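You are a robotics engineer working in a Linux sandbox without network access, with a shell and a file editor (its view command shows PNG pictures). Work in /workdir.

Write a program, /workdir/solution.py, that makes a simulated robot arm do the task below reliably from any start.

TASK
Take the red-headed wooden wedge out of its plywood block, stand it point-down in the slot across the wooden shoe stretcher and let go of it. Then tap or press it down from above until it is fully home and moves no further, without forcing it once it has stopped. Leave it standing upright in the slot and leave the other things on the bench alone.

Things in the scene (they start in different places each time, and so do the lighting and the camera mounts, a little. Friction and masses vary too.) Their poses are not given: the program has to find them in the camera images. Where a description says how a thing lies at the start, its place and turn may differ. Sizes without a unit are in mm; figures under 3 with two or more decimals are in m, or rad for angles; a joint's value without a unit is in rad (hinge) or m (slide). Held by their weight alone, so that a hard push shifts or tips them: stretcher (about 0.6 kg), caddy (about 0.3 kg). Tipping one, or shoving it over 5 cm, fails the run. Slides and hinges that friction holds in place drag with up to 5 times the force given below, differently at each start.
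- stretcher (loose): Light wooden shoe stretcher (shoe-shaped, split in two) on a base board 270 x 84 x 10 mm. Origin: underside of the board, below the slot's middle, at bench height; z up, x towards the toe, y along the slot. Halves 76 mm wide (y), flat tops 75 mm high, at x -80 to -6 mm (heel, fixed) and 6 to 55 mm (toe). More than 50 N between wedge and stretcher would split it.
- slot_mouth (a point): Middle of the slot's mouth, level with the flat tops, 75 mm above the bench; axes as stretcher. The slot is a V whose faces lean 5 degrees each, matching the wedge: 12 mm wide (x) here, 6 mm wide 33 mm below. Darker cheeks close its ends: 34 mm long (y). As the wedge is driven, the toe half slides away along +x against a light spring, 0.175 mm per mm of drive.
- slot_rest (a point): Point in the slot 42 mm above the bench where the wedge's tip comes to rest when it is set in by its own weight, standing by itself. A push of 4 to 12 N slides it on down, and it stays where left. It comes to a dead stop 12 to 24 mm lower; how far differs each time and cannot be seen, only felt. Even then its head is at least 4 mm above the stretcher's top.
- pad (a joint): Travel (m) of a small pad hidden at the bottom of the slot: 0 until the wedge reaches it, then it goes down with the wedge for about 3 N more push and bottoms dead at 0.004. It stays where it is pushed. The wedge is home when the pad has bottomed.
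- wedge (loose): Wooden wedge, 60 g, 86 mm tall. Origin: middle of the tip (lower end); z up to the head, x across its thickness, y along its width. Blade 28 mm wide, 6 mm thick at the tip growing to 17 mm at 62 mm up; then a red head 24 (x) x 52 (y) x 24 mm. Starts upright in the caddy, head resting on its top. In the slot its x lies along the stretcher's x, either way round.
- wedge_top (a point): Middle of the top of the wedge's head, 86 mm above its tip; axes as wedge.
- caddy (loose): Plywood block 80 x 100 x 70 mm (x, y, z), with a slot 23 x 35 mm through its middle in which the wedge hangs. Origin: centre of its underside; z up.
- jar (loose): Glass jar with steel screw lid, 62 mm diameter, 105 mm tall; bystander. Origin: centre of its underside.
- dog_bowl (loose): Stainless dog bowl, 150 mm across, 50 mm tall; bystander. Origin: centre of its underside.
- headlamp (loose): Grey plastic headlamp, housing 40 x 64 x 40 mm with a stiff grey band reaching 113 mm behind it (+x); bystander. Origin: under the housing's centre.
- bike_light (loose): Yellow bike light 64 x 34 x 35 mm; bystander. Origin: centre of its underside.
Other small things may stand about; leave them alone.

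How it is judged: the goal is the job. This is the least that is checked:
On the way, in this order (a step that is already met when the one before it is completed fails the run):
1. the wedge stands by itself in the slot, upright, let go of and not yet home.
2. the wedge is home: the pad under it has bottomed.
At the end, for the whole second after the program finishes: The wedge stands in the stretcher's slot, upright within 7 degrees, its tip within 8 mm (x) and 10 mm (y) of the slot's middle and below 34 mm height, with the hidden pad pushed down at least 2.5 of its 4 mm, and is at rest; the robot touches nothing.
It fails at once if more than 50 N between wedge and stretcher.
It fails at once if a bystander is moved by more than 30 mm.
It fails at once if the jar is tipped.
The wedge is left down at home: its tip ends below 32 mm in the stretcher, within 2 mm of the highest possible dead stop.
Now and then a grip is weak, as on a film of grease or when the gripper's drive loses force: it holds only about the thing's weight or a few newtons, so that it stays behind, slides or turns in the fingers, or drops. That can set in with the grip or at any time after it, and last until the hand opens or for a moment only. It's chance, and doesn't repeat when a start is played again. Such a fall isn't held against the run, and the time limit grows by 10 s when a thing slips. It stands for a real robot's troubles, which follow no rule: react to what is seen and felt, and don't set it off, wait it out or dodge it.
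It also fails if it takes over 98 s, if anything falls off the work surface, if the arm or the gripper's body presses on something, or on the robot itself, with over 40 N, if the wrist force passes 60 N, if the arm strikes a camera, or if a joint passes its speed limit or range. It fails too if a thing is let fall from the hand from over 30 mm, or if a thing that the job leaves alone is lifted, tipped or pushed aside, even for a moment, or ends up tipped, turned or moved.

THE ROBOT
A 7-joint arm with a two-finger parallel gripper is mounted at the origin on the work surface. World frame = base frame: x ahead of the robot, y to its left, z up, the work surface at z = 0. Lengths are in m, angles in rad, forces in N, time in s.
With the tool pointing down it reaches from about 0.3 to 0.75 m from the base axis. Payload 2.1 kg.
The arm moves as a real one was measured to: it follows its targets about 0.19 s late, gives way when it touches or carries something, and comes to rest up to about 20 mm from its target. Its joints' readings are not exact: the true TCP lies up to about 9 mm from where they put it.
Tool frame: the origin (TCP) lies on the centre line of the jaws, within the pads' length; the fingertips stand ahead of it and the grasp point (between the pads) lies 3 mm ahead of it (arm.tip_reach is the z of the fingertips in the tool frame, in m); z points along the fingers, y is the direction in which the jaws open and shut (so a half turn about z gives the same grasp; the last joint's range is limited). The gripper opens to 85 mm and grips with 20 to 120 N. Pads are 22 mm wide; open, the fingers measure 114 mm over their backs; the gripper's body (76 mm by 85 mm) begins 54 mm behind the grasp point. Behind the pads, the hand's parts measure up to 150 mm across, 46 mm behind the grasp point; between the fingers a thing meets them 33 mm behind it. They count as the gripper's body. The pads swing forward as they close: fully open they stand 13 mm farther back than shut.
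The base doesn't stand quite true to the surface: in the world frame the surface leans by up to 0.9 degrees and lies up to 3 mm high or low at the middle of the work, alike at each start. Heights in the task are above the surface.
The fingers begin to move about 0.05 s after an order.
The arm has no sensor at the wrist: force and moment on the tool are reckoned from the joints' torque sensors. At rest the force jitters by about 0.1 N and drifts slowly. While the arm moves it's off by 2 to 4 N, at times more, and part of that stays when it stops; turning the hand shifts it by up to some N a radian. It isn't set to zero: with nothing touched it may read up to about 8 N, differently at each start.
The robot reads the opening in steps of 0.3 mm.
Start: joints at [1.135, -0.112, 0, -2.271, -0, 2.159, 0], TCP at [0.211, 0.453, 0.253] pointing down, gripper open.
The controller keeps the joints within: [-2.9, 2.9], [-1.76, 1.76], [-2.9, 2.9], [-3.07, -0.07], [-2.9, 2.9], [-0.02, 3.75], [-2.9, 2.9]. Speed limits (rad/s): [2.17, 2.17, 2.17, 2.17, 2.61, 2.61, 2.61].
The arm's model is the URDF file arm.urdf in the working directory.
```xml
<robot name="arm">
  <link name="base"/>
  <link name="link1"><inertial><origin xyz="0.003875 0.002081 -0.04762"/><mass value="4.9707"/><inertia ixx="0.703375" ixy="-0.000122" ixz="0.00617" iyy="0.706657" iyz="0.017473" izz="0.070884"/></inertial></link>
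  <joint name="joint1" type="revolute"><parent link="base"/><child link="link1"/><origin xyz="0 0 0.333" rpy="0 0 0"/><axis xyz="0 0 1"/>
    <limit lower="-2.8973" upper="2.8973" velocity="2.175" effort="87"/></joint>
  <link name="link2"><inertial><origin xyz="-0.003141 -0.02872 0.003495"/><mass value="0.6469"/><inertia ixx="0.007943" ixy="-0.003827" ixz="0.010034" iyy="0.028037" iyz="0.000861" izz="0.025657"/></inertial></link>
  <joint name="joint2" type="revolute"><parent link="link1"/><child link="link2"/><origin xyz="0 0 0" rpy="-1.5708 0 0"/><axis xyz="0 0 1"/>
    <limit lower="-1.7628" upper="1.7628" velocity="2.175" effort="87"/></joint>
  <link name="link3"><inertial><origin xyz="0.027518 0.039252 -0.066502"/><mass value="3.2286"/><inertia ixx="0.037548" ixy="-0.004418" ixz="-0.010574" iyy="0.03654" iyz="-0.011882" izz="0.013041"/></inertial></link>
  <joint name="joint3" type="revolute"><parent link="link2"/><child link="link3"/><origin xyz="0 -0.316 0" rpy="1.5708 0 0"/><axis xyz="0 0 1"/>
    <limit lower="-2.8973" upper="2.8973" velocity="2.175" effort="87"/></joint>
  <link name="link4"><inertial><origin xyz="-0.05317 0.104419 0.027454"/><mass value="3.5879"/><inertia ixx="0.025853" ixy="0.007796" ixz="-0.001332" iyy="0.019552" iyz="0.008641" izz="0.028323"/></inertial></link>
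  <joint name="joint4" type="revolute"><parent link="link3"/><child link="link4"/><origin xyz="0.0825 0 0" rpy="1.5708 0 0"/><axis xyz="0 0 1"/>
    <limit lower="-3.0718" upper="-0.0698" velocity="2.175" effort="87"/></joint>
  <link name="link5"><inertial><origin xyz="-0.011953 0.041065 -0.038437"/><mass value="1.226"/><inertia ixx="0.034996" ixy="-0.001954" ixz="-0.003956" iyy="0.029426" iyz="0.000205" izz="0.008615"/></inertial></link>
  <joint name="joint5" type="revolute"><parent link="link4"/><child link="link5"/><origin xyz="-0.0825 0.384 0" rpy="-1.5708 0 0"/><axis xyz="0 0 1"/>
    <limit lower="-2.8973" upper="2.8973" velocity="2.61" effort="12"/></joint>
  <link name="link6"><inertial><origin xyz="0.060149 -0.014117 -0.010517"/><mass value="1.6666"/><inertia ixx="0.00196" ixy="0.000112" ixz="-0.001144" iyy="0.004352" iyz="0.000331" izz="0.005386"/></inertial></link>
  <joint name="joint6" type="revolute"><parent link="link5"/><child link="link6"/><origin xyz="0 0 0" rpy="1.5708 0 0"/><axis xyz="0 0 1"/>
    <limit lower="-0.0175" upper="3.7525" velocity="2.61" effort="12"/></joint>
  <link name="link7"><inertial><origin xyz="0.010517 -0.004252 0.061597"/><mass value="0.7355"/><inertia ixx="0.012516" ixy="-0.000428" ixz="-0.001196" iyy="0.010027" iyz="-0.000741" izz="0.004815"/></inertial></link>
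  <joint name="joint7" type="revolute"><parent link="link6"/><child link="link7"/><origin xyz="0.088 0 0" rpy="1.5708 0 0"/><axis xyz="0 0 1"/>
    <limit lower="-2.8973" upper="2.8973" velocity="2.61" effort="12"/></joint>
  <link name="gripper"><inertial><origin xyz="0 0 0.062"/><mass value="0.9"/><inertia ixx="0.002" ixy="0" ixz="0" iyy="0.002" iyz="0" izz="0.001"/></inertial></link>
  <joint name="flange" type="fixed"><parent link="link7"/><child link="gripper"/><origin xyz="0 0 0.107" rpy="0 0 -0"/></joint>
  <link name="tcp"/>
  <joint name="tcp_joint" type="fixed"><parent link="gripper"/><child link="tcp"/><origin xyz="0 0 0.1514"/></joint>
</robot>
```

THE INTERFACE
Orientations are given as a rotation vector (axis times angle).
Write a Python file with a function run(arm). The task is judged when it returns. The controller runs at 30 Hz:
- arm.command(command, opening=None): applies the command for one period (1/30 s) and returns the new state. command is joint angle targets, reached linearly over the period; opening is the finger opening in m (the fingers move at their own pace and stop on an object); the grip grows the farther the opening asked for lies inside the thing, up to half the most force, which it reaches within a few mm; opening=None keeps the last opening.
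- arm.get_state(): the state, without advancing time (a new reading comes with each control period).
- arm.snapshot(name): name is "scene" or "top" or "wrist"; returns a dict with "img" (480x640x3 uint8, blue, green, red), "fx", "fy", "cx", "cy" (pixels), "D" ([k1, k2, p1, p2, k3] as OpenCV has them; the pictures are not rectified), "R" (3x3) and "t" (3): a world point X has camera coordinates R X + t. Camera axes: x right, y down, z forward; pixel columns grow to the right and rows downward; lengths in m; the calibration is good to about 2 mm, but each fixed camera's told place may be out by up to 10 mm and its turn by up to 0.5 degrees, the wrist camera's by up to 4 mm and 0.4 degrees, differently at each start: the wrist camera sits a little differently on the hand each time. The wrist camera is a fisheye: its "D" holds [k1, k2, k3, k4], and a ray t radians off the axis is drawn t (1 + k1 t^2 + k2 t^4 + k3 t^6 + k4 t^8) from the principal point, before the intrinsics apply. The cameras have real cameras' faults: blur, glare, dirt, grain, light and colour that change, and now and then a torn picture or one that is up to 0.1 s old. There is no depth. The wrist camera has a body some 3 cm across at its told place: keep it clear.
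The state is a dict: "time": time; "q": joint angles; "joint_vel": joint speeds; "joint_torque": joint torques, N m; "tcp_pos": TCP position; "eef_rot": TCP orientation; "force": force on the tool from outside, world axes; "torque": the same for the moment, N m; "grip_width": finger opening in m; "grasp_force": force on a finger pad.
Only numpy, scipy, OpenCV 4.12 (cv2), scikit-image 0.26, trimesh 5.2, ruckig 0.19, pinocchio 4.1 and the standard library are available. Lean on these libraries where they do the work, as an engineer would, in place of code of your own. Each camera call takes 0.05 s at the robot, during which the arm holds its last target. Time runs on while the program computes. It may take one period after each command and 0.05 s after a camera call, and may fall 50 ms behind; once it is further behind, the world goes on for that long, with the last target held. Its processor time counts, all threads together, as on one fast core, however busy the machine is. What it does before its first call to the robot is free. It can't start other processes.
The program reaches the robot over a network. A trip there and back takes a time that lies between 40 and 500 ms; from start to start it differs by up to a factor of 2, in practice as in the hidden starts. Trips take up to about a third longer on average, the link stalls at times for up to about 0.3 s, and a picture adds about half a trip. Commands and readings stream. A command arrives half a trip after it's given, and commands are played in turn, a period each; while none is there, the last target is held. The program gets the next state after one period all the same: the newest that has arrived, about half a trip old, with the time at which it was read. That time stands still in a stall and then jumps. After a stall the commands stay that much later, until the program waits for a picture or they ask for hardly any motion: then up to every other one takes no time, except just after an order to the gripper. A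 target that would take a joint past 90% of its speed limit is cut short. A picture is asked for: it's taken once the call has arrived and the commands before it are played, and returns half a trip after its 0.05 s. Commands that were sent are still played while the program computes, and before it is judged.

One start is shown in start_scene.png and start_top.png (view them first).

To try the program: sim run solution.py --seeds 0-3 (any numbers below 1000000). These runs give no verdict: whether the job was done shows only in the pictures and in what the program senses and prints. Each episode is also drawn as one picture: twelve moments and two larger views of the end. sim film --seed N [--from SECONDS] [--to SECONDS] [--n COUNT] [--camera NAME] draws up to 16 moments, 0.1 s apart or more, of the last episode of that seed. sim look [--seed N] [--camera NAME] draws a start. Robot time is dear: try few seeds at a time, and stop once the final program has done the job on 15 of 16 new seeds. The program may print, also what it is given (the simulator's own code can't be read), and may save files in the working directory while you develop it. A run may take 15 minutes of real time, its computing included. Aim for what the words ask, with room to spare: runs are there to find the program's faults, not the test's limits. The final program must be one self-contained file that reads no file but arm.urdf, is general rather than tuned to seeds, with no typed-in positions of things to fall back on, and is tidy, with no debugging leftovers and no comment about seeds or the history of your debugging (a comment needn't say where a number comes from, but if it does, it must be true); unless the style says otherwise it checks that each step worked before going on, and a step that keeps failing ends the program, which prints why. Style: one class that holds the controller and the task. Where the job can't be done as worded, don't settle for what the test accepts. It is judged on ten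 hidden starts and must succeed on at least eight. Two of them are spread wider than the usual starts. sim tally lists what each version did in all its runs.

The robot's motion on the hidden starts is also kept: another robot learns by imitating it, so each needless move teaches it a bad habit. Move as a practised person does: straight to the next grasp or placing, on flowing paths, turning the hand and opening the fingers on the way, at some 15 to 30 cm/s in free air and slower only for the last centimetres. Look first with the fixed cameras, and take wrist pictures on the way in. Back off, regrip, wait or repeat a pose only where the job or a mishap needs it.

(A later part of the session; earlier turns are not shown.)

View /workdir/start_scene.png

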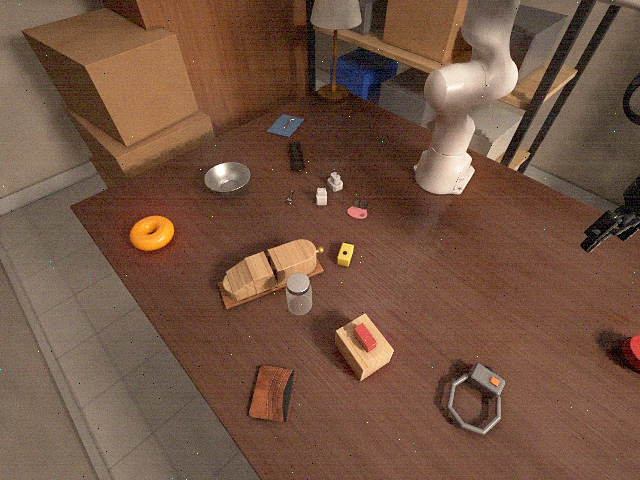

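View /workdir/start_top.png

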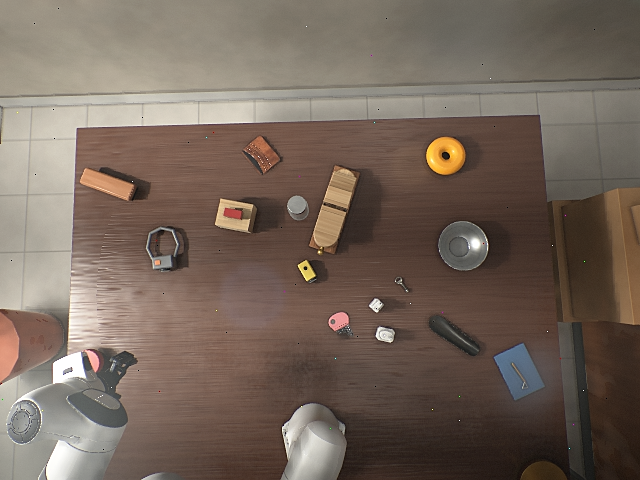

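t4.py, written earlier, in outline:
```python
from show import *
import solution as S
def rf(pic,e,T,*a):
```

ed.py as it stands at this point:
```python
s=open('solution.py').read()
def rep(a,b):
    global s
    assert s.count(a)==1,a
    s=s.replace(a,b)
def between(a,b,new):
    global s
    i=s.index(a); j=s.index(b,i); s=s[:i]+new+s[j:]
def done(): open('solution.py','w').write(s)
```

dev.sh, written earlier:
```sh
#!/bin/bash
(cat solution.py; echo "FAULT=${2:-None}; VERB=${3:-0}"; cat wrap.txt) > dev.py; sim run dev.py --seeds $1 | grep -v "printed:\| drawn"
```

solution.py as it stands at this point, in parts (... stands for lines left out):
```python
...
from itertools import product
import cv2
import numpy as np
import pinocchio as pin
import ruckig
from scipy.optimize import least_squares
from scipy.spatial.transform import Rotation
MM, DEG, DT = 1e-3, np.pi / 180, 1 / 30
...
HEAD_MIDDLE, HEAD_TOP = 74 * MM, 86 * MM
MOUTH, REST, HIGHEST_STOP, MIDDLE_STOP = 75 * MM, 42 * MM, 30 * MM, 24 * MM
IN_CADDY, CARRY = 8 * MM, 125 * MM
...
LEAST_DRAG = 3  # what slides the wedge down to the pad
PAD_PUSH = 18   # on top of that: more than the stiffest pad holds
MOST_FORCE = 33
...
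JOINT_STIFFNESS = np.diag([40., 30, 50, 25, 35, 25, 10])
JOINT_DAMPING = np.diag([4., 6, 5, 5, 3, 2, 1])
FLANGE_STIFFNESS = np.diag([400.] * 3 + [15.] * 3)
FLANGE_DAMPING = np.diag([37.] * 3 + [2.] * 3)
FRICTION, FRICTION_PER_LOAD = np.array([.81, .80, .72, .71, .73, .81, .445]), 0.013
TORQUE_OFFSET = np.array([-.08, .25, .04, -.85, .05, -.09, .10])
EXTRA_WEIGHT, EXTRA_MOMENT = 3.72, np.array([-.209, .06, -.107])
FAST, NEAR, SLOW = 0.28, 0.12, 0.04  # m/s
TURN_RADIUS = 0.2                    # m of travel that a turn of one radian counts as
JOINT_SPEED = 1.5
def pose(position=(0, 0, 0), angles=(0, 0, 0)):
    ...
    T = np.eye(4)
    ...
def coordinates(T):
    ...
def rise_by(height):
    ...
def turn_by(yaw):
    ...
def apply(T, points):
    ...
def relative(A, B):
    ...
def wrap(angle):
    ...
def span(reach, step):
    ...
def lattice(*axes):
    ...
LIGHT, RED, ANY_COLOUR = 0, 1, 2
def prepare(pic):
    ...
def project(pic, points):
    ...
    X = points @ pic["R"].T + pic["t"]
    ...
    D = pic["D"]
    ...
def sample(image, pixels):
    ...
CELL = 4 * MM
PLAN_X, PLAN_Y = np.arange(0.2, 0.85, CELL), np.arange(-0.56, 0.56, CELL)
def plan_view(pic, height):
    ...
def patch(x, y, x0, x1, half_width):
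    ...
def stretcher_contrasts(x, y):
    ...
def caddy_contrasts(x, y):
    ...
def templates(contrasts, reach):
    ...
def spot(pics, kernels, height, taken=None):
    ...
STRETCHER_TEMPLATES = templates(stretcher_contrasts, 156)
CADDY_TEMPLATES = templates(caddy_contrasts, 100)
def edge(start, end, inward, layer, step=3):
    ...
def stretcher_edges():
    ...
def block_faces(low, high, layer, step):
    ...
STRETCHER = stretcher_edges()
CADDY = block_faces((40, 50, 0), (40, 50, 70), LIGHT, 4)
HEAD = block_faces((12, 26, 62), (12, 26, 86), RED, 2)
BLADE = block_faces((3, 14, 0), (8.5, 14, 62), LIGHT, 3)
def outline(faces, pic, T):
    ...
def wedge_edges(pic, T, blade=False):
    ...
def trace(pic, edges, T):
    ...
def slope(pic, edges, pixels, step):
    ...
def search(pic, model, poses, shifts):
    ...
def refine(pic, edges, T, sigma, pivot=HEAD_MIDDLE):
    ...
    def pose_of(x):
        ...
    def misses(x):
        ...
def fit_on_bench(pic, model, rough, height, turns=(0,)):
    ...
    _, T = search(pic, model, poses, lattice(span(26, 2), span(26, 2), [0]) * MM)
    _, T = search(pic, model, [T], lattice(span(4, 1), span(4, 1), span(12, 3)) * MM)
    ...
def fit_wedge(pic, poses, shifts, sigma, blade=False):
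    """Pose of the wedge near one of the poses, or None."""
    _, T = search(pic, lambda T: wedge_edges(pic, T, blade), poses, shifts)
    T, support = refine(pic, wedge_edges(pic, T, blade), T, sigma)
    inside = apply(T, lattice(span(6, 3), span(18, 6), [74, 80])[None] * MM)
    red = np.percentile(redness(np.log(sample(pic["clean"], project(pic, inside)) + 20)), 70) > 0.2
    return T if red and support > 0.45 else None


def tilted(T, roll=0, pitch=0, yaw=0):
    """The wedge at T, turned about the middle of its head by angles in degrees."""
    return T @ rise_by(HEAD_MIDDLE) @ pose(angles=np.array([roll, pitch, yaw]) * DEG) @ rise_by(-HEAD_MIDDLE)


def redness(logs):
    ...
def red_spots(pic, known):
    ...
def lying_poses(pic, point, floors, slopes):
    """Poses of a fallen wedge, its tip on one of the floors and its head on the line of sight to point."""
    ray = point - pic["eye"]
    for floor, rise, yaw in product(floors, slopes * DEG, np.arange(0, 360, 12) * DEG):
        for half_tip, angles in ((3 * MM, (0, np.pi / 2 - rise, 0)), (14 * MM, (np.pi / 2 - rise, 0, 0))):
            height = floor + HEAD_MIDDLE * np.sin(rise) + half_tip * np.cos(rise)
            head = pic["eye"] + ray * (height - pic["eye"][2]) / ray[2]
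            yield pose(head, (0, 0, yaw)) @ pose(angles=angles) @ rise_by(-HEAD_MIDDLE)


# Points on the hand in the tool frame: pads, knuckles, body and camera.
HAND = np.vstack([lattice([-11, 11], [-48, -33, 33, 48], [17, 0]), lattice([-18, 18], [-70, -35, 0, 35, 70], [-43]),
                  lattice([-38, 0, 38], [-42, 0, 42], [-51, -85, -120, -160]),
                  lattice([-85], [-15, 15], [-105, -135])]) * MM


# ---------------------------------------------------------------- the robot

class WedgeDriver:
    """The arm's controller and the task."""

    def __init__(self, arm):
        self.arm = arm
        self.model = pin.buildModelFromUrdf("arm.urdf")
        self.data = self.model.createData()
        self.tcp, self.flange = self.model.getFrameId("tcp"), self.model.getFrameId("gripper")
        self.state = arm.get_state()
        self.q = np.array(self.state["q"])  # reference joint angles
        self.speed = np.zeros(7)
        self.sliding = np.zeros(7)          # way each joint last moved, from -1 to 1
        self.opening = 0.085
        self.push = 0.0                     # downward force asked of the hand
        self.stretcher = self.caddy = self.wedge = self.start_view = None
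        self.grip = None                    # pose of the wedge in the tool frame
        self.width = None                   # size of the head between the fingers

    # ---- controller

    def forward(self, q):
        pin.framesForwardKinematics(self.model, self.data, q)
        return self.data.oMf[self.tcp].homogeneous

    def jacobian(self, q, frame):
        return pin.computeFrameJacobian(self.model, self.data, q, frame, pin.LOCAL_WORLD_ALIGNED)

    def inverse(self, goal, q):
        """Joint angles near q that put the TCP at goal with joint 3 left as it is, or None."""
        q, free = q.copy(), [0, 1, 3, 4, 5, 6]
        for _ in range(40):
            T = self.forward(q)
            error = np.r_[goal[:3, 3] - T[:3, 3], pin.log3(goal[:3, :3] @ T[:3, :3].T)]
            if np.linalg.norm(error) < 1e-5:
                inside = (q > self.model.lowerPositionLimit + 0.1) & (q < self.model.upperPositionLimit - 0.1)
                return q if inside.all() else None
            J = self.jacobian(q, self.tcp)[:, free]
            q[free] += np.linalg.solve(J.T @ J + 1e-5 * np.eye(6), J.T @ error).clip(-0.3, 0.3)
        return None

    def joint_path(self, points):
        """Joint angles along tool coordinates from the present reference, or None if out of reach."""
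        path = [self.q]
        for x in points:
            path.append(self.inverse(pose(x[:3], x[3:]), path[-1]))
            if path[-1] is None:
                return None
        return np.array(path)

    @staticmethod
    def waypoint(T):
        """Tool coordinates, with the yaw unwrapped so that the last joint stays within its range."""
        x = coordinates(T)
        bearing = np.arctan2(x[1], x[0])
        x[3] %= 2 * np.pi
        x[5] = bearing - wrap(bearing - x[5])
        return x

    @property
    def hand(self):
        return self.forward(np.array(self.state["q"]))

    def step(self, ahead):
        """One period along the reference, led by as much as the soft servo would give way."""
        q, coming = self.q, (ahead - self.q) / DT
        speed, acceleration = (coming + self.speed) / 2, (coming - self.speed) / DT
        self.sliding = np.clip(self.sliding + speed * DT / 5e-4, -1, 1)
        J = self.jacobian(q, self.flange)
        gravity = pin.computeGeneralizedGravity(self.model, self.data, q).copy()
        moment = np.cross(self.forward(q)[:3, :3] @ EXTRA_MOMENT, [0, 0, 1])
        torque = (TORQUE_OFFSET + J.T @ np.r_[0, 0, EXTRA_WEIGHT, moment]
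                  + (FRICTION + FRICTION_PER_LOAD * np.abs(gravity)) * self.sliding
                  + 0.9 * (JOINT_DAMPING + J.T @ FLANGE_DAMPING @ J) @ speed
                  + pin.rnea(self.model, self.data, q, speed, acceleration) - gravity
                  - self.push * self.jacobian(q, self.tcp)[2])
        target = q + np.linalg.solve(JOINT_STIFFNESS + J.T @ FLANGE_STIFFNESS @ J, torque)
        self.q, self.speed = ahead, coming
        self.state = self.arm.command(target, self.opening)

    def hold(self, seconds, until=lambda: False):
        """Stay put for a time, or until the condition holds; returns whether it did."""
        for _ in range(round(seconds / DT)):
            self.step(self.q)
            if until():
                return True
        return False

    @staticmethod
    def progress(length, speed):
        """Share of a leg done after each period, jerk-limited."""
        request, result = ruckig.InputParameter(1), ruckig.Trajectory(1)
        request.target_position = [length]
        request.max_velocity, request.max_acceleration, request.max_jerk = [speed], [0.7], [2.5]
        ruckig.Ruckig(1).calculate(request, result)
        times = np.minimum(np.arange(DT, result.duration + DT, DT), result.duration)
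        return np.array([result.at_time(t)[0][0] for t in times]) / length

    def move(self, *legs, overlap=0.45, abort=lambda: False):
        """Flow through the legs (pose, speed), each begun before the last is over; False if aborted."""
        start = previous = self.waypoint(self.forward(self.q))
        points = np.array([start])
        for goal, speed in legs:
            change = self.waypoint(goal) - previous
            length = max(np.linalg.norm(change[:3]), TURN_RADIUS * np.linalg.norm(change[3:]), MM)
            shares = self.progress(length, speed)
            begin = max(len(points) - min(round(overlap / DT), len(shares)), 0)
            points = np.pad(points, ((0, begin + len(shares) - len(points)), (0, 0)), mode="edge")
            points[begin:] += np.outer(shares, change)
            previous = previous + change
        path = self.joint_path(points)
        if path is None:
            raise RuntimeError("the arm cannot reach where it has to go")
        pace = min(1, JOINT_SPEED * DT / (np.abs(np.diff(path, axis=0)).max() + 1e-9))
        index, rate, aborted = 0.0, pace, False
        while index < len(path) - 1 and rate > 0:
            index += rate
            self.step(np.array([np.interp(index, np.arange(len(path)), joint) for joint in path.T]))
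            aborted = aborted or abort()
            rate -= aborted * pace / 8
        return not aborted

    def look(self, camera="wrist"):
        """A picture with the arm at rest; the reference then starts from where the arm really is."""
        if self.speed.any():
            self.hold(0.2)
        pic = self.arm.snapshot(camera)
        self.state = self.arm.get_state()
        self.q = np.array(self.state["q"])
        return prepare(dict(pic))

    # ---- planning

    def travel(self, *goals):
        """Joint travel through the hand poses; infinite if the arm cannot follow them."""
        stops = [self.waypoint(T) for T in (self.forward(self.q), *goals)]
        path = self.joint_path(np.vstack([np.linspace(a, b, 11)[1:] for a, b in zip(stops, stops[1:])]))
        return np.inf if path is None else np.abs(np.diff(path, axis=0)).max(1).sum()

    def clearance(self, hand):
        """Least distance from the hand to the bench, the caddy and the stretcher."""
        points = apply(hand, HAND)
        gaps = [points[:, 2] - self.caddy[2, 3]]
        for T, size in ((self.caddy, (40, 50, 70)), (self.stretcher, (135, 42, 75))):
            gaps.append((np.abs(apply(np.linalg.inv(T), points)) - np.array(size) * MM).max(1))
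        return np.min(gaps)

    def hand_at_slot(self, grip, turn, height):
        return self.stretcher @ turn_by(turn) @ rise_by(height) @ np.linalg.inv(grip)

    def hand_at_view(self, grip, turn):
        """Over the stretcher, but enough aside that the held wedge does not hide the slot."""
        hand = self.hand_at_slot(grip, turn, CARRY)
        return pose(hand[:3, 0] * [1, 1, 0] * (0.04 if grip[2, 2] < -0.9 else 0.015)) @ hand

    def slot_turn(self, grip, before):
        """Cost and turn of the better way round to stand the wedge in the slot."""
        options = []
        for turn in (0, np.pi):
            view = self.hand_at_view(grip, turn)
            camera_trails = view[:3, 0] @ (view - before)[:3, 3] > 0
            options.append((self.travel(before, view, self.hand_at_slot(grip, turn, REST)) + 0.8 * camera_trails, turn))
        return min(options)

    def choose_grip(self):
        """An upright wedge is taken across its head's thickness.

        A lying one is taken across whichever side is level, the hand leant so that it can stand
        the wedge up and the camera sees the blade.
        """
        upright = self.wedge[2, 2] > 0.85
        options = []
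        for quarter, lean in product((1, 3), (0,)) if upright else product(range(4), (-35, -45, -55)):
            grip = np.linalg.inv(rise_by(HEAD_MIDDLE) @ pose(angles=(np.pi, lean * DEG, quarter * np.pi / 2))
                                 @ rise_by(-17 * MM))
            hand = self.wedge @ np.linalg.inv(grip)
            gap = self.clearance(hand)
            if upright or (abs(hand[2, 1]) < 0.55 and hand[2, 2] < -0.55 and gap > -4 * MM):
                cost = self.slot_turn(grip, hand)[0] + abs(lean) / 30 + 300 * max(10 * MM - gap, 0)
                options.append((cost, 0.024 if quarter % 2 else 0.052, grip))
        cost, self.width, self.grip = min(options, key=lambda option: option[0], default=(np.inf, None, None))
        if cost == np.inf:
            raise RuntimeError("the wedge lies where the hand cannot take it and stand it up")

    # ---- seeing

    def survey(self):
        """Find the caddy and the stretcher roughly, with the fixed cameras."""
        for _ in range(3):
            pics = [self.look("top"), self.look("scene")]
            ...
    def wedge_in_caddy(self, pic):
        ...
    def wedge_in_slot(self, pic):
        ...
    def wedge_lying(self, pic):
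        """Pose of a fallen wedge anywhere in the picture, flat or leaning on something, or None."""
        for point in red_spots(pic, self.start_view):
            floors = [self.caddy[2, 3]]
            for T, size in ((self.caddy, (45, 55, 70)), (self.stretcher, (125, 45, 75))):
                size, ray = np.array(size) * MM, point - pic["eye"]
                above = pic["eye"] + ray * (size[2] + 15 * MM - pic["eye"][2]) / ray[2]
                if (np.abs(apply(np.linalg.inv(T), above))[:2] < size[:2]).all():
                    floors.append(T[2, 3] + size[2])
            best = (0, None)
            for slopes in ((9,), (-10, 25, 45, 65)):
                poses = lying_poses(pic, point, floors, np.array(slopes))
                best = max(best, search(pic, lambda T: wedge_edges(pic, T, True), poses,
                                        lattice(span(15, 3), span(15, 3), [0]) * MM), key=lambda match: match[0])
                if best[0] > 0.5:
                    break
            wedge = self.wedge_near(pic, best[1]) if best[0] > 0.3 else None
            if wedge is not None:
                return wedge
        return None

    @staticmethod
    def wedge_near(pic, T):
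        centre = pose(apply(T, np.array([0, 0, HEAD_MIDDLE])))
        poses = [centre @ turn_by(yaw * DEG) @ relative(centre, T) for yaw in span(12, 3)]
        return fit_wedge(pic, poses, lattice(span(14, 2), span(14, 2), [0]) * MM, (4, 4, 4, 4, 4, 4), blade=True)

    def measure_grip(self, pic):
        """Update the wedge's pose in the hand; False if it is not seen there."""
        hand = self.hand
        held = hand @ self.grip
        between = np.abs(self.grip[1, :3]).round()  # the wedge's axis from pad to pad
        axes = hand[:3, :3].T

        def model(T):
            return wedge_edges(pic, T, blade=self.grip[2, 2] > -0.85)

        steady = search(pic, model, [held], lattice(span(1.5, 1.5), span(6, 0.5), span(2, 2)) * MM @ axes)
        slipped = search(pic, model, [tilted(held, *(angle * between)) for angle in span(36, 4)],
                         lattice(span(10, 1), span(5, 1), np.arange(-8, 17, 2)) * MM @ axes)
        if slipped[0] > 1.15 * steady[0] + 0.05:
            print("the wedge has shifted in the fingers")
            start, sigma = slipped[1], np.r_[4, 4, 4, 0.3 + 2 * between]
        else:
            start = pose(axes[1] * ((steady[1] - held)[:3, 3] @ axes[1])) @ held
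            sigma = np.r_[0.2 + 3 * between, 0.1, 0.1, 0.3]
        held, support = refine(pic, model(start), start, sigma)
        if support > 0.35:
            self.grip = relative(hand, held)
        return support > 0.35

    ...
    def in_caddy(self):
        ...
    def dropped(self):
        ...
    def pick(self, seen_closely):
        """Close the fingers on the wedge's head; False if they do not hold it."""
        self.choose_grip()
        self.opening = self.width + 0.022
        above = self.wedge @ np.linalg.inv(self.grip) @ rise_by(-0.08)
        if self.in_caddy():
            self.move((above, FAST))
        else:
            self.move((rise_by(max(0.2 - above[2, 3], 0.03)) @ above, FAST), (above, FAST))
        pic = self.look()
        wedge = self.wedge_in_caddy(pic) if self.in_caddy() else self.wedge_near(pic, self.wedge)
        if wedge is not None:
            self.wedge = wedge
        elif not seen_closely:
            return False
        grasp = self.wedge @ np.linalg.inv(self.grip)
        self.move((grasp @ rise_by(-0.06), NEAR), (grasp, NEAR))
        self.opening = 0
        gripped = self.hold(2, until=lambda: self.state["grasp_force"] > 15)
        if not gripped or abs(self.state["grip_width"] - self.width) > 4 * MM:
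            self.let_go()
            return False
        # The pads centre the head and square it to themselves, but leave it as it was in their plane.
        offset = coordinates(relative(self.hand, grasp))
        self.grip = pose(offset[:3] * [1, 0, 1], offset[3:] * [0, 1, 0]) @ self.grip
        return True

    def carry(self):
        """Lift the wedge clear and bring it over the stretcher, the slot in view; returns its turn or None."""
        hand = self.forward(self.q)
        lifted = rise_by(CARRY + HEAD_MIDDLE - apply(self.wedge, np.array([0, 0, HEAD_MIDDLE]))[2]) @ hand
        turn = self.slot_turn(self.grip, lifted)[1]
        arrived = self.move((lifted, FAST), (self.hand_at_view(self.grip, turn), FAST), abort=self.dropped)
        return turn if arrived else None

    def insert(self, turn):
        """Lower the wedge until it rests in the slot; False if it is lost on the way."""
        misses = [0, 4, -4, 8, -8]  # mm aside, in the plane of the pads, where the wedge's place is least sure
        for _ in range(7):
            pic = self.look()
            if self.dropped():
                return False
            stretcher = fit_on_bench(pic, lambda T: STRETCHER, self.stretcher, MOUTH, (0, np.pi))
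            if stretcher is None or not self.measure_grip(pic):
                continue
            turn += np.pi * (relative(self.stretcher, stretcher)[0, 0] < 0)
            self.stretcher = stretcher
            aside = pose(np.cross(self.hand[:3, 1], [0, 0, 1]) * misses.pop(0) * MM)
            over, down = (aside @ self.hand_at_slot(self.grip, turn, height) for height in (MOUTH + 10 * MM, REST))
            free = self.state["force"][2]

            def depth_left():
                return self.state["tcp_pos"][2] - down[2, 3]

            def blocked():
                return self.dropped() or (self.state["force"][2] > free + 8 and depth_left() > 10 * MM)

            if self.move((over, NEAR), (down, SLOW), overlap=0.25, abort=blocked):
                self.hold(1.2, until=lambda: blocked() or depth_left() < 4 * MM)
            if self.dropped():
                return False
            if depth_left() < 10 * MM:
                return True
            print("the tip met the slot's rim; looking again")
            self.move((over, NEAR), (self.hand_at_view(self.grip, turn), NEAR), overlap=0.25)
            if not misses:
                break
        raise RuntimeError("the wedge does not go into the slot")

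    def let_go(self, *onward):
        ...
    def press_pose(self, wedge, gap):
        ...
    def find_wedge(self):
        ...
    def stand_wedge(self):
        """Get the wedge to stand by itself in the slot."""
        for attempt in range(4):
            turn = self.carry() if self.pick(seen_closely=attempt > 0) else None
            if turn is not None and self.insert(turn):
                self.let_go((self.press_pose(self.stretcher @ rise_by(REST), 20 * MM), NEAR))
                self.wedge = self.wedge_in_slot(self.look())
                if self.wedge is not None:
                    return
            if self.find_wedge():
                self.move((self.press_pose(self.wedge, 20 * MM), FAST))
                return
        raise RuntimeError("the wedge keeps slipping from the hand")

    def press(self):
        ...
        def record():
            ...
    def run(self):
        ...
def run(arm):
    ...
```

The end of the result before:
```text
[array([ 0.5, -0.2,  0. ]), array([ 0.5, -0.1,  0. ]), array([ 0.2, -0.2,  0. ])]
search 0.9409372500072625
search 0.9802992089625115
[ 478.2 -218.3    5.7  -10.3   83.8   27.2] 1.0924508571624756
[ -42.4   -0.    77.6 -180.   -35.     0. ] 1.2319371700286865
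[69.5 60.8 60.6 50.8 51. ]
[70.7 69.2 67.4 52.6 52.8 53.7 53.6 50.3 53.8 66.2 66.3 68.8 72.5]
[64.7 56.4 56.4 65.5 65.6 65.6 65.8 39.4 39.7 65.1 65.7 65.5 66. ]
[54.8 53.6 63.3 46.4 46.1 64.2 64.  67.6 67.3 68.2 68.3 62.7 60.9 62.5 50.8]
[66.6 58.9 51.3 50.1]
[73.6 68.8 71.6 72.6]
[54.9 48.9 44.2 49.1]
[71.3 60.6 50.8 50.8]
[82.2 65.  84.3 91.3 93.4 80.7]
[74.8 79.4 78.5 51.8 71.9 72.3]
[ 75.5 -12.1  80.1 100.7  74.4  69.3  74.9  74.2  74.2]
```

```bash
cd /workdir; sed -i 's/, 70) > 0.2$/, 70) > 0.25/; s/if best\[0\] > 0.5:/if best[0] > 0.65:/; s/if best\[0\] > 0.3 else/if best[0] > 0.4 else/' solution.py; ./dev.sh 10-13 "(42,10,.04)"
```

```text
seed 10: ran (14.07 s, 1.51 s of it while the program computed)
  peaks (forces smoothed over 0.04 s; joint_speed as a share of its limit): {'wrist_N': 4.81, 'joint_speed': 0.38}
     in caddy [ 443.4 -315.    13.5   -0.2    0.2    0.5] [83.3 84.4]
    the wedge is not where it should be; looking for it
     in caddy None [84.4 25. ]
     in slot None 0.42
     lying [ 462.5 -202.1    0.1  -73.1   84.2  -77.3] 0.8883248730964467
    stopped: the wedge lies where the hand cannot take it and stand it up
      data/r_1799218964040.pkl
seed 11: ran (35.42 s, 2.16 s of it while the program computed)
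  peaks (forces smoothed over 0.04 s; joint_speed as a share of its limit): {'wrist_N': 23.12, 'joint_speed': 0.58}
     in caddy [ 584.4 -233.6   10.5   -0.1   -0.1  -49.4] [89.6 96.6]
    the wedge is not where it should be; looking for it
     in caddy None [46.1 34. ]
     in slot None 0.3
     lying [ 532.2 -118.6    7.5   32.4   82.3  155.8] 0.9788359788359788
     grip 0.052 [-12.   0.  86. 180. -45.   0.] 0.0012958380785328127
    the wedge has shifted in the fingers
     grip change True [17.6  1.5 -0.7  0.1 -9.8 -0. ] support [94.3 66.4] S [432.1 148.9   3.1  -0.6  -0.9 -24. ]
     release: tip [  -2.1   -0.3   46.     0.1   -0.2 -180. ] t=26.3
     in slot [ 1.   1.2 39.1 -0.4 -0.5  0.6] 0.83
    the wedge slid at 2 N, last moved at 12 N and stood still at 21 N
     in slot [ 2.2  2.  24.4  0.  -1.1  0.2] 0.96
    the wedge is home
      data/r_1799219068396.pkl
seed 12: ran (11.88 s, 0.72 s of it while the program computed)
  peaks (forces smoothed over 0.04 s; joint_speed as a share of its limit): {'wrist_N': 4.34, 'joint_speed': 0.27}
     in caddy [583.7 106.4  12.7  -0.1  -0.1 -20.6] [94.  84.3]
    the wedge is not where it should be; looking for it
     in caddy None [84.3 30.3]
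     in slot None 0.04
     lying [459.6 -25.    6.3 -23.3  85.3 174.9] 0.8556149732620321
    stopped: the wedge lies where the hand cannot take it and stand it up
      data/r_1799218954278.pkl
seed 13: ran (12.1 s, 1.03 s of it while the program computed)
  peaks (forces smoothed over 0.04 s; joint_speed as a share of its limit): {'wrist_N': 3.9, 'joint_speed': 0.57}
     in caddy [632.6 173.9  13.6  -0.1   0.1 -61. ] [89.6 84.3]
    the wedge is not where it should be; looking for it
     in caddy None [84.3 32.9]
     in slot None 0.5
     lying [ 589.4   16.     4.9  -23.4   81.3 -147.1] 0.8602150537634409
    stopped: the wedge lies where the hand cannot take it and stand it up
      data/r_1799218958105.pkl
4 run
```

```bash
cd /workdir; cat > t8.py <<'E'
from t4 import *
ims=[]
for p in load(['8964040','8954278','8958105']):
    c=p['pics'][3]; d=mk(c); d.flange=d.model.getFrameId('gripper'); d.wedge=p['fits'][-1][2]; ims.append(draw(p,3,(0,480,0,640),1.4)); print(d6(d.wedge@rise_by(.074)),d6(d.stretcher),d6(d.caddy))
    for quarter,lean in product(range(4),(-25,-35,-45,-55)):
        grip = np.linalg.inv(rise_by(HEAD_MIDDLE) @ pose(angles=(np.pi, lean * DEG, quarter * np.pi / 2))@ rise_by(-17 * MM)); hand=d.wedge@np.linalg.inv(grip)
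        if hand[2,2]<-.4: print(quarter,lean,hand[2,1:3],d.clearance(hand)*1e3,d.travel(hand),[d.travel(d.hand_at_view(grip,t)) for t in (0,np.pi)],d.slot_turn(grip,hand),d6(hand))
ims.append(draw(load(['9068396'])[0],5,(0,480,0,640),1.4))
cv2.imwrite('b.png',grid(ims,2))
E
python t8.py | sed 's/np.float64//g'
```

View /workdir/b.png

```text
[ 536.2 -207.4    2.3  -73.1   84.2  -77.3] [549.9 207.6   0.    0.    0.  -20. ] [ 442.4 -315.4    5.8   -0.2    0.2    0. ]
0 -25 [ 0.1 -0.4] -17.931565043370252 inf [(0.6341986038515989), (4.315601997014589)] ((inf), 0) [ 551.4 -207.8    9.9  167.8   62.8  -15.2]
0 -35 [ 0.1 -0.6] -16.928838210666665 inf [(0.9754161513180648), (4.429782129061921)] ((inf), 0) [ 549.9 -207.5   12.4  170.8   52.9  -11.7]
0 -45 [ 0.1 -0.7] -15.65937957481743 2.0532227257981845 [(1.3480465169643014), (4.7318402503649155)] ((5.977071909217739), 0) [ 547.9 -207.1   14.6  172.4   43.1   -9.5]
0 -55 [ 0.1 -0.8] -14.161760994095784 1.8165287300039452 [(1.6253189668632644), (5.239386185784602)] ((5.741330093318598), 0) [ 545.6 -206.8   16.4  173.4   33.1   -7.9]
[389.5 -48.1  11.8 -23.3  85.3 174.9] [ 425.3 -177.3    0.     0.     0.   -20. ] [583.6 107.3   5.1  -0.1  -0.1 -18.8]
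0 -25 [ 0.  -0.5] -25.99607827970092 3.9204950510467134 [(1.3701081308224923), inf] ((8.441315532817569), 0) [ 375.5  -53.    20.1  176.2   60.7 -165.1]
0 -35 [ 0.  -0.6] -24.221480111855158 4.017629872394916 [(1.2709794408125374), inf] ((inf), 0) [ 377.1  -52.6   22.6  177.1   50.7 -164.1]
0 -45 [ 0.  -0.8] -21.343124179302045 4.069100098768086 [inf, inf] ((inf), 0) [ 379.1  -52.    24.7  177.6   40.7 -163.4]
0 -55 [ 0.  -0.9] -17.448467870533815 4.080584220153186 [inf, inf] ((inf), 0) [ 381.4  -51.3   26.4  177.9   30.7 -163. ]
[ 548.9  -45.1   15.2  -23.4   81.3 -147.1] [ 595.5 -106.5    0.     0.     0.   -10. ] [632.3 174.5   5.8  -0.1   0.1 -58.9]
0 -25 [ 0.1 -0.5] -39.05032185754912 3.174594056464545 [(1.5036798698546612), inf] ((6.4247566346681895), 0) [ 541.4  -57.2   24.4  173.7   56.8 -129.3]
0 -35 [ 0.1 -0.7] -32.10142113361433 3.1231489890938433 [(1.565732291515866), inf] ((8.459103025249574), 0) [ 542.5  -55.8   26.7  175.    46.9 -127.7]
0 -45 [ 0.1 -0.8] -28.418544609060667 3.068271092751978 [inf, inf] ((inf), 0) [ 543.9  -54.    28.7  175.7   36.9 -126.6]
0 -55 [ 0.1 -0.9] -25.361630365973333 2.9874721519065797 [inf, inf] ((inf), 0) [ 545.4  -52.    30.3  176.1   26.9 -125.8]
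```

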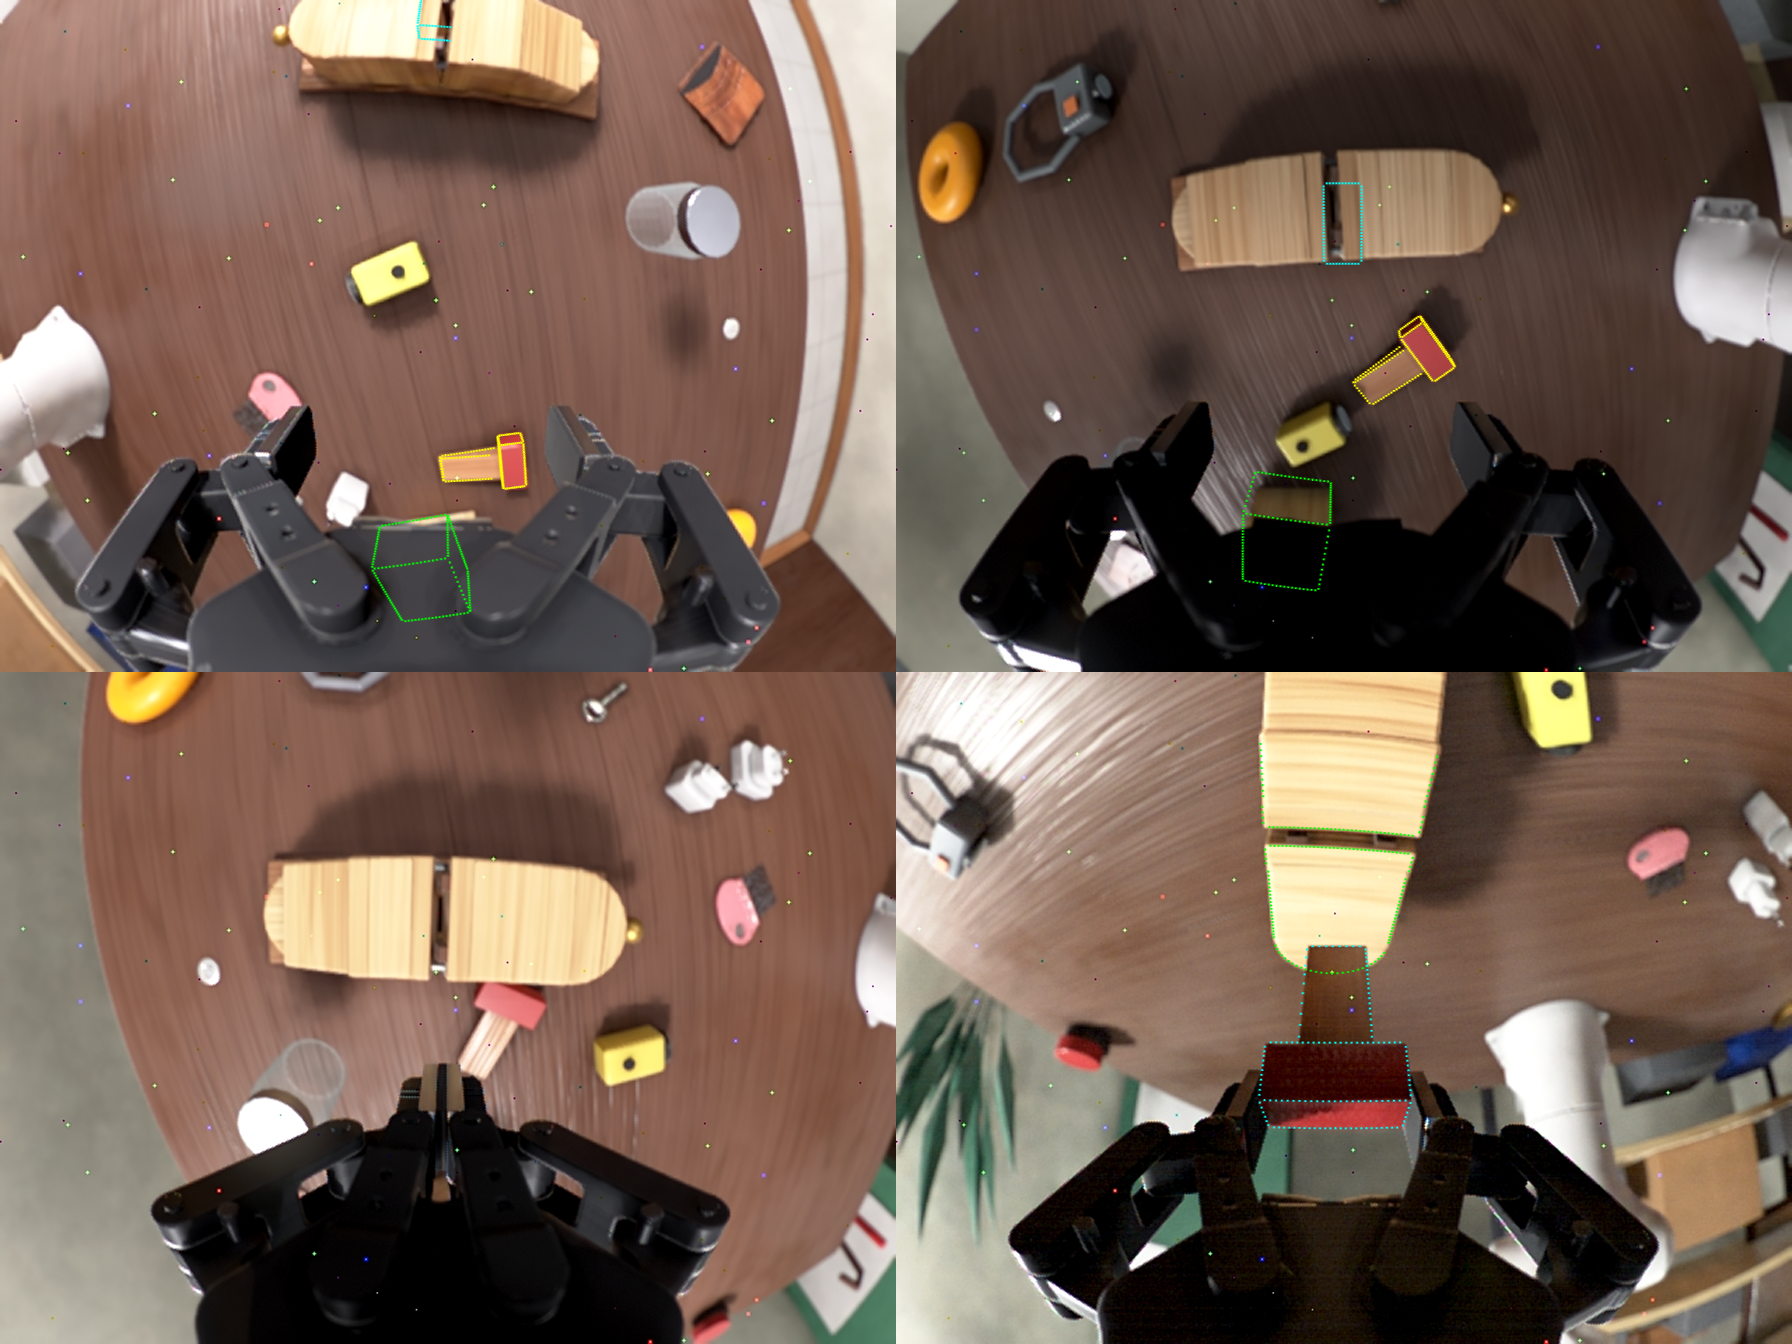

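```bash
cd /workdir; python - <<'E'
from ed import *
between("    def choose_grip(","    # ---- seeing",'''    def standing_grips(self, wedge):
        """(cost, width, grip) of the grips on the head with which the wedge can be stood in the slot.

        An upright wedge is taken across its thickness. A lying one is taken across whichever
        side is level, the hand leant so that the camera sees the blade.
        """
        upright = wedge[2, 2] > 0.85
        options = []
        for quarter, lean in product((1, 3), (0,)) if upright else product(range(4), (30, 40, 50)):
            grip = np.linalg.inv(rise_by(HEAD_MIDDLE) @ pose(angles=(np.pi, -lean * DEG, quarter * np.pi / 2))
                                 @ rise_by(-(17 if upright else 15) * MM))
            hand = wedge @ np.linalg.inv(grip)
            gap = self.clearance(hand)
            if upright or (abs(hand[2, 1]) < 0.55 and hand[2, 2] < -0.55 and gap > -4 * MM):
                cost = self.slot_turn(grip, hand)[0] + lean / 30 + 300 * max(3 * MM - gap, 0)
                options.append((cost, 0.024 if quarter % 2 else 0.052, grip))
        return [option for option in options if option[0] < np.inf]

    def lifting_grips(self, wedge):
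        """(cost, width, grip) of the grips from straight above on a lying wedge, by its head or its blade."""
        broad_side_up = abs(wedge[2, 0]) > abs(wedge[2, 1])
        holds = ((HEAD_MIDDLE, 0.052), (44 * MM, 0.028)) if broad_side_up else ((HEAD_MIDDLE, 0.024),)
        options = []
        for (height, width), turn in product(holds, (0, np.pi)):
            place = point_of(wedge, height)
            place[2] = max(place[2] + 12 * MM, lowest(wedge) + self.arm.tip_reach + 3 * MM)
            hand = pose(place, (np.pi, 0, np.arctan2(wedge[1, 2], wedge[0, 2]) + turn))
            gap = self.clearance(rise_by(10 * MM) @ hand)
            if gap > -5 * MM:
                options.append((self.travel(hand) + 300 * max(10 * MM - gap, 0), width, relative(hand, wedge)))
        return [option for option in options if option[0] < np.inf]

    def choose_grip(self):
        """Choose how to take the wedge; False if it has to be laid on the caddy first.

        Down on the bench a leaning hand could sweep into other things; the caddy's top is clear.
        """
        on_bench = self.wedge[2, 2] < 0.85 and lowest(self.wedge) < self.caddy[2, 3] + 40 * MM
        standing = [] if on_bench else self.standing_grips(self.wedge)
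        options = standing or self.lifting_grips(self.wedge)
        if not options:
            raise RuntimeError("the wedge lies where the hand cannot take it")
        _, self.width, self.grip = min(options, key=lambda option: option[0])
        return bool(standing)

''')
rep('''def tilted(''','''def point_of(wedge, height):
    """The point on the wedge's axis at a height over its tip."""
    return apply(wedge, np.array([0, 0, height]))


def lowest(wedge):
    corners = np.vstack([lattice([-3, 3], [-14, 14], [0]), lattice([-12, 12], [-26, 26], [62, 86])])
    return apply(wedge, corners * MM)[:, 2].min()


def tilted(''')
s2='''    @staticmethod
    def wedge_near(pic, T):
        """Pose of a fallen wedge that is near T, or None; one that lies flat keeps its height and slope."""
        centre = pose(point_of(T, HEAD_MIDDLE))
        poses = [centre @ turn_by(yaw * DEG) @ relative(centre, T) for yaw in span(12, 3)]
        up = T[2, :3] ** 2
        sigma = np.r_[5 - 4.5 * up, 0.4 + 4 * up] if abs(T[2, 2] - 0.16) < 0.08 else np.full(6, 4)
        return fit_wedge(pic, poses, lattice(span(14, 2), span(14, 2), [0]) * MM, sigma, blade=True)

'''
between("    @staticmethod\n    def wedge_near","    def measure_grip",s2)
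rep("        self.choose_grip()\n","")
rep("apply(self.wedge, np.array([0, 0, HEAD_MIDDLE]))[2]","point_of(self.wedge, HEAD_MIDDLE)[2]")
rep('''        axes = hand[:3, :3].T

        def model(T):
            return wedge_edges(pic, T, blade=self.grip[2, 2] > -0.85)
''','''        axes = hand[:3, :3].T
        blade_in_view = self.grip[2, 2] > -0.9

        def model(T):
            return wedge_edges(pic, T, blade_in_view)
''')
rep('''        if slipped[0] > 1.15 * steady[0] + 0.05:
            print("the wedge has shifted in the fingers")
''','''        if blade_in_view or slipped[0] > 1.15 * steady[0] + 0.05:
''')
rep('''    def carry(self):''','''    def lay_on_caddy(self):
        """Lay the held wedge flat on the caddy, turned for a grip that can stand it up; False if it is lost."""
        axis = self.wedge[:3, 2]
        level = np.cross([0, 0, 1], axis) / np.hypot(*axis[:2])
        flat = np.eye(4)
        flat[:3, :3] = Rotation.from_rotvec(level * (np.arcsin(axis[2]) - 9 * DEG)).as_matrix() @ self.wedge[:3, :3]
        options = []
        for yaw in np.arange(0, 360, 45) * DEG:
            wedge = self.caddy @ turn_by(yaw) @ flat @ rise_by(-28 * MM)
            wedge = rise_by(self.caddy[2, 3] + 71 * MM - lowest(wedge)) @ wedge
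            travel = self.travel(wedge @ np.linalg.inv(self.grip))
            options += [(travel + cost, wedge) for cost, _, _ in self.standing_grips(wedge) if travel < np.inf]
        if not options:
            raise RuntimeError("the wedge cannot be turned upright within the arm's reach")
        wedge = min(options, key=lambda option: option[0])[1]
        hand, down = self.forward(self.q), wedge @ np.linalg.inv(self.grip)
        lifted, over = rise_by(CARRY - lowest(self.wedge)) @ hand, rise_by(CARRY - lowest(wedge)) @ down
        if not self.move((lifted, FAST), (over, FAST), (down, NEAR / 2), overlap=0.3, abort=self.dropped):
            return False
        self.wedge = wedge
        self.let_go()
        return True

    def carry(self):''')
between("        for attempt in range(4):","            if self.find_wedge():",'''        for attempt in range(6):
            can_stand = self.choose_grip()
            held = self.pick(seen_closely=attempt > 0)
            if held and not can_stand and self.lay_on_caddy():
                continue
            if held and can_stand and self.carry() and self.insert():
                self.let_go((self.press_pose(self.stretcher @ rise_by(REST), 20 * MM), NEAR))
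                self.wedge = self.wedge_in_slot(self.look())
                if self.wedge is not None:
                    return
''')
between("    def carry(self):","        misses = [",'''    def carry(self):
        """Lift the wedge clear and bring it over the stretcher; False if it is lost on the way."""
        lifted = rise_by(CARRY + HEAD_MIDDLE - point_of(self.wedge, HEAD_MIDDLE)[2]) @ self.forward(self.q)
        view = self.hand_at_view(self.grip, self.slot_turn(self.grip, lifted)[1])
        return self.move((lifted, FAST), (view, FAST), abort=self.dropped)

    def insert(self):
        """Lower the wedge until it rests in the slot; False if it is lost on the way."""
''')
rep('''            turn += np.pi * (relative(self.stretcher, stretcher)[0, 0] < 0)
''','''            turn = np.pi * (relative(stretcher, self.hand @ self.grip)[0, 0] < 0)
''')
done()
s=open('wrap.txt').read()
s=s.replace("super().choose_grip(); s.wedge","r=super().choose_grip(); s.wedge").replace("s.clearance(s.wedge@np.linalg.inv(s.grip)))","s.clearance(s.wedge@np.linalg.inv(s.grip)),d6(s.wedge),r); return r")
open('wrap.txt','w').write(s)
E
./dev.sh 10-13 "(42,10,.04)"
```

```text
seed 10: ran (28.55 s, 1.43 s of it while the program computed)
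  peaks (forces smoothed over 0.04 s; joint_speed as a share of its limit): {'wrist_N': 23.74, 'joint_speed': 0.38}
     in caddy [ 443.4 -315.    13.5   -0.2    0.2    0.6] [83.3 82.2]
    the wedge is not where it should be; looking for it
     in caddy [ 440.4 -315.2   13.9   -0.1    0.     0.3] [100.   92.1]
     in caddy [ 440.6 -314.9   12.6   -0.1    0.1    0.3] [91.  92.1]
     grip change True [-2.7 -0.1 -0.1  0.  -0.  -0.1] support [86.3 61.5] S [552.3 198.4  -0.3  -0.2  -0.7 -17.8]
     release: tip [ 0.1  0.6 45.6 -0.  -0.1  0. ] t=20.0
     in slot [ 0.4  1.2 39.6  1.2  0.2 -0.2] 0.98
    the wedge slid at 3 N, last moved at 7 N and stood still at 21 N
     in slot [ 1.8  1.6 22.3 -0.3  0.2 -0.3] 0.92
    the wedge is home
      data/r_1799219364605.pkl
seed 11: ran (51.75 s, 3.58 s of it while the program computed)
  peaks (forces smoothed over 0.04 s; joint_speed as a share of its limit): {'wrist_N': 23.17, 'joint_speed': 0.58}
     in caddy [ 584.4 -233.6   10.5   -0.1   -0.1  -49.4] [89.6 96.6]
    the wedge is not where it should be; looking for it
     in caddy None [46.1 34. ]
     in slot None 0.3
     lying [ 531.6 -117.8    7.6    2.2   81.3  124.6] 0.8571428571428571
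     grip 0.052 [-11.9   0.1  75.8 180.   81.3 179.7] 0.009594863930773967 [ 531.6 -117.8    7.6    2.2   81.3  124.6] False
     release: tip [ 291.2 -339.3   97.9    2.3   81.2   95.2] t=19.3
     grip 0.052 [ -7.5   0.   87.  180.  -30.   -0. ] 0.0102137146614905 [ 584.2 -262.3   78.3    2.    81.2   74.9] True
     grip change True [ 37.    1.3  -0.5  -0.1 -24.5   0.1] support [93.1 68. ] S [432.5 149.7   2.6  -0.4  -0.7 -24.1]
    the tip met the slot's rim; looking again
     grip change True [-0.8 -0.3 -0.5  0.   0.  -0. ] support [76.6 72.5] S [431.2 152.9  -0.9   0.   -0.8 155.8]
    the tip met the slot's rim; looking again
     grip change True [-32.8  -0.2   7.7  -0.1  26.3   0.1] support [85.1 97.2] S [430.8 153.   -1.7   0.   -1.  155.9]
     release: tip [ 1.8 -0.2 45.8 -0.1  0.3  0. ] t=42.9
     in slot [-0.1 -2.2 45.4  0.2  0.6  0.1] 0.99
    the wedge slid at 3 N, last moved at 13 N and stood still at 21 N
     in slot [-1.6 -1.1 29.8  0.6  1.1  0.3] 0.99
    the wedge is home
      data/r_1799219443007.pkl
seed 12: ran (21.04 s, 1.1 s of it while the program computed)
  peaks (forces smoothed over 0.04 s; joint_speed as a share of its limit): {'wrist_N': 4.52, 'joint_speed': 0.42}
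     in caddy [584.1 105.9  12.7  -0.1  -0.2 -22. ] [94.  84.3]
    the wedge is not where it should be; looking for it
     in caddy None [84.3 32.8]
     in slot None 0.08
     lying [ 455.6  -21.2    8.2   -0.8   81.2 -130.3] 0.8924731182795699
     grip 0.028 [ -15.1   -0.    46.3  180.    81.2 -179.9] 0.008171245564485414 [ 455.6  -21.2    8.2   -0.8   81.2 -130.3] False
     release: tip [ 29.7 338.4  96.7   0.5  80.9 -38.6] t=18.3
     grip 0.052 [ -7.5   0.   87.  180.  -30.   -0. ] 0.007943597155389406 [569.8 130.5  79.1   1.3  80.8 -57.9] True
    stopped: the arm cannot reach where it has to go
      data/r_1799219307228.pkl
seed 13: ran (40.54 s, 2.3 s of it while the program computed)
  peaks (forces smoothed over 0.04 s; joint_speed as a share of its limit): {'wrist_N': 22.79, 'joint_speed': 0.58}
     in caddy [632.6 173.9  13.6  -0.1   0.1 -61. ] [89.6 84.3]
    the wedge is not where it should be; looking for it
     in caddy None [84.3 31.7]
     in slot None 0.47
     lying [ 589.6   14.2    8.5   -0.7   80.9 -123.3] 0.7795698924731183
     grip 0.028 [ -14.9   -0.    46.4  180.    80.9 -179.9] -0.0015279528502667589 [ 589.6   14.2    8.5   -0.7   80.9 -123.3] False
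     release: tip [-17.3 310.8  95.   -0.9  81.1 -82.5] t=18.0
     grip 0.052 [ -7.5   0.   87.  180.  -30.   -0. ] 0.00569372924629212 [633.  202.2  79.7  -0.4  81.  -91.9] True
     grip change True [17.5  2.3 -8.4 -0.  -5.2  0. ] support [94.9 80. ] S [ 594.5 -117.2    5.8   -0.3    0.   -12.1]
     release: tip [ 2.6 -0.4 45.5 -0.  -0.5  0. ] t=31.6
     in slot [ 1.2 -2.1 38.5  0.1  0.2 -0. ] 0.97
    the wedge slid at 3 N, last moved at 13 N and stood still at 21 N
     in slot [ 2.1 -3.4 25.8  0.1  0.4 -0.7] 0.97
    the wedge is home
      data/r_1799219402714.pkl
4 run
```

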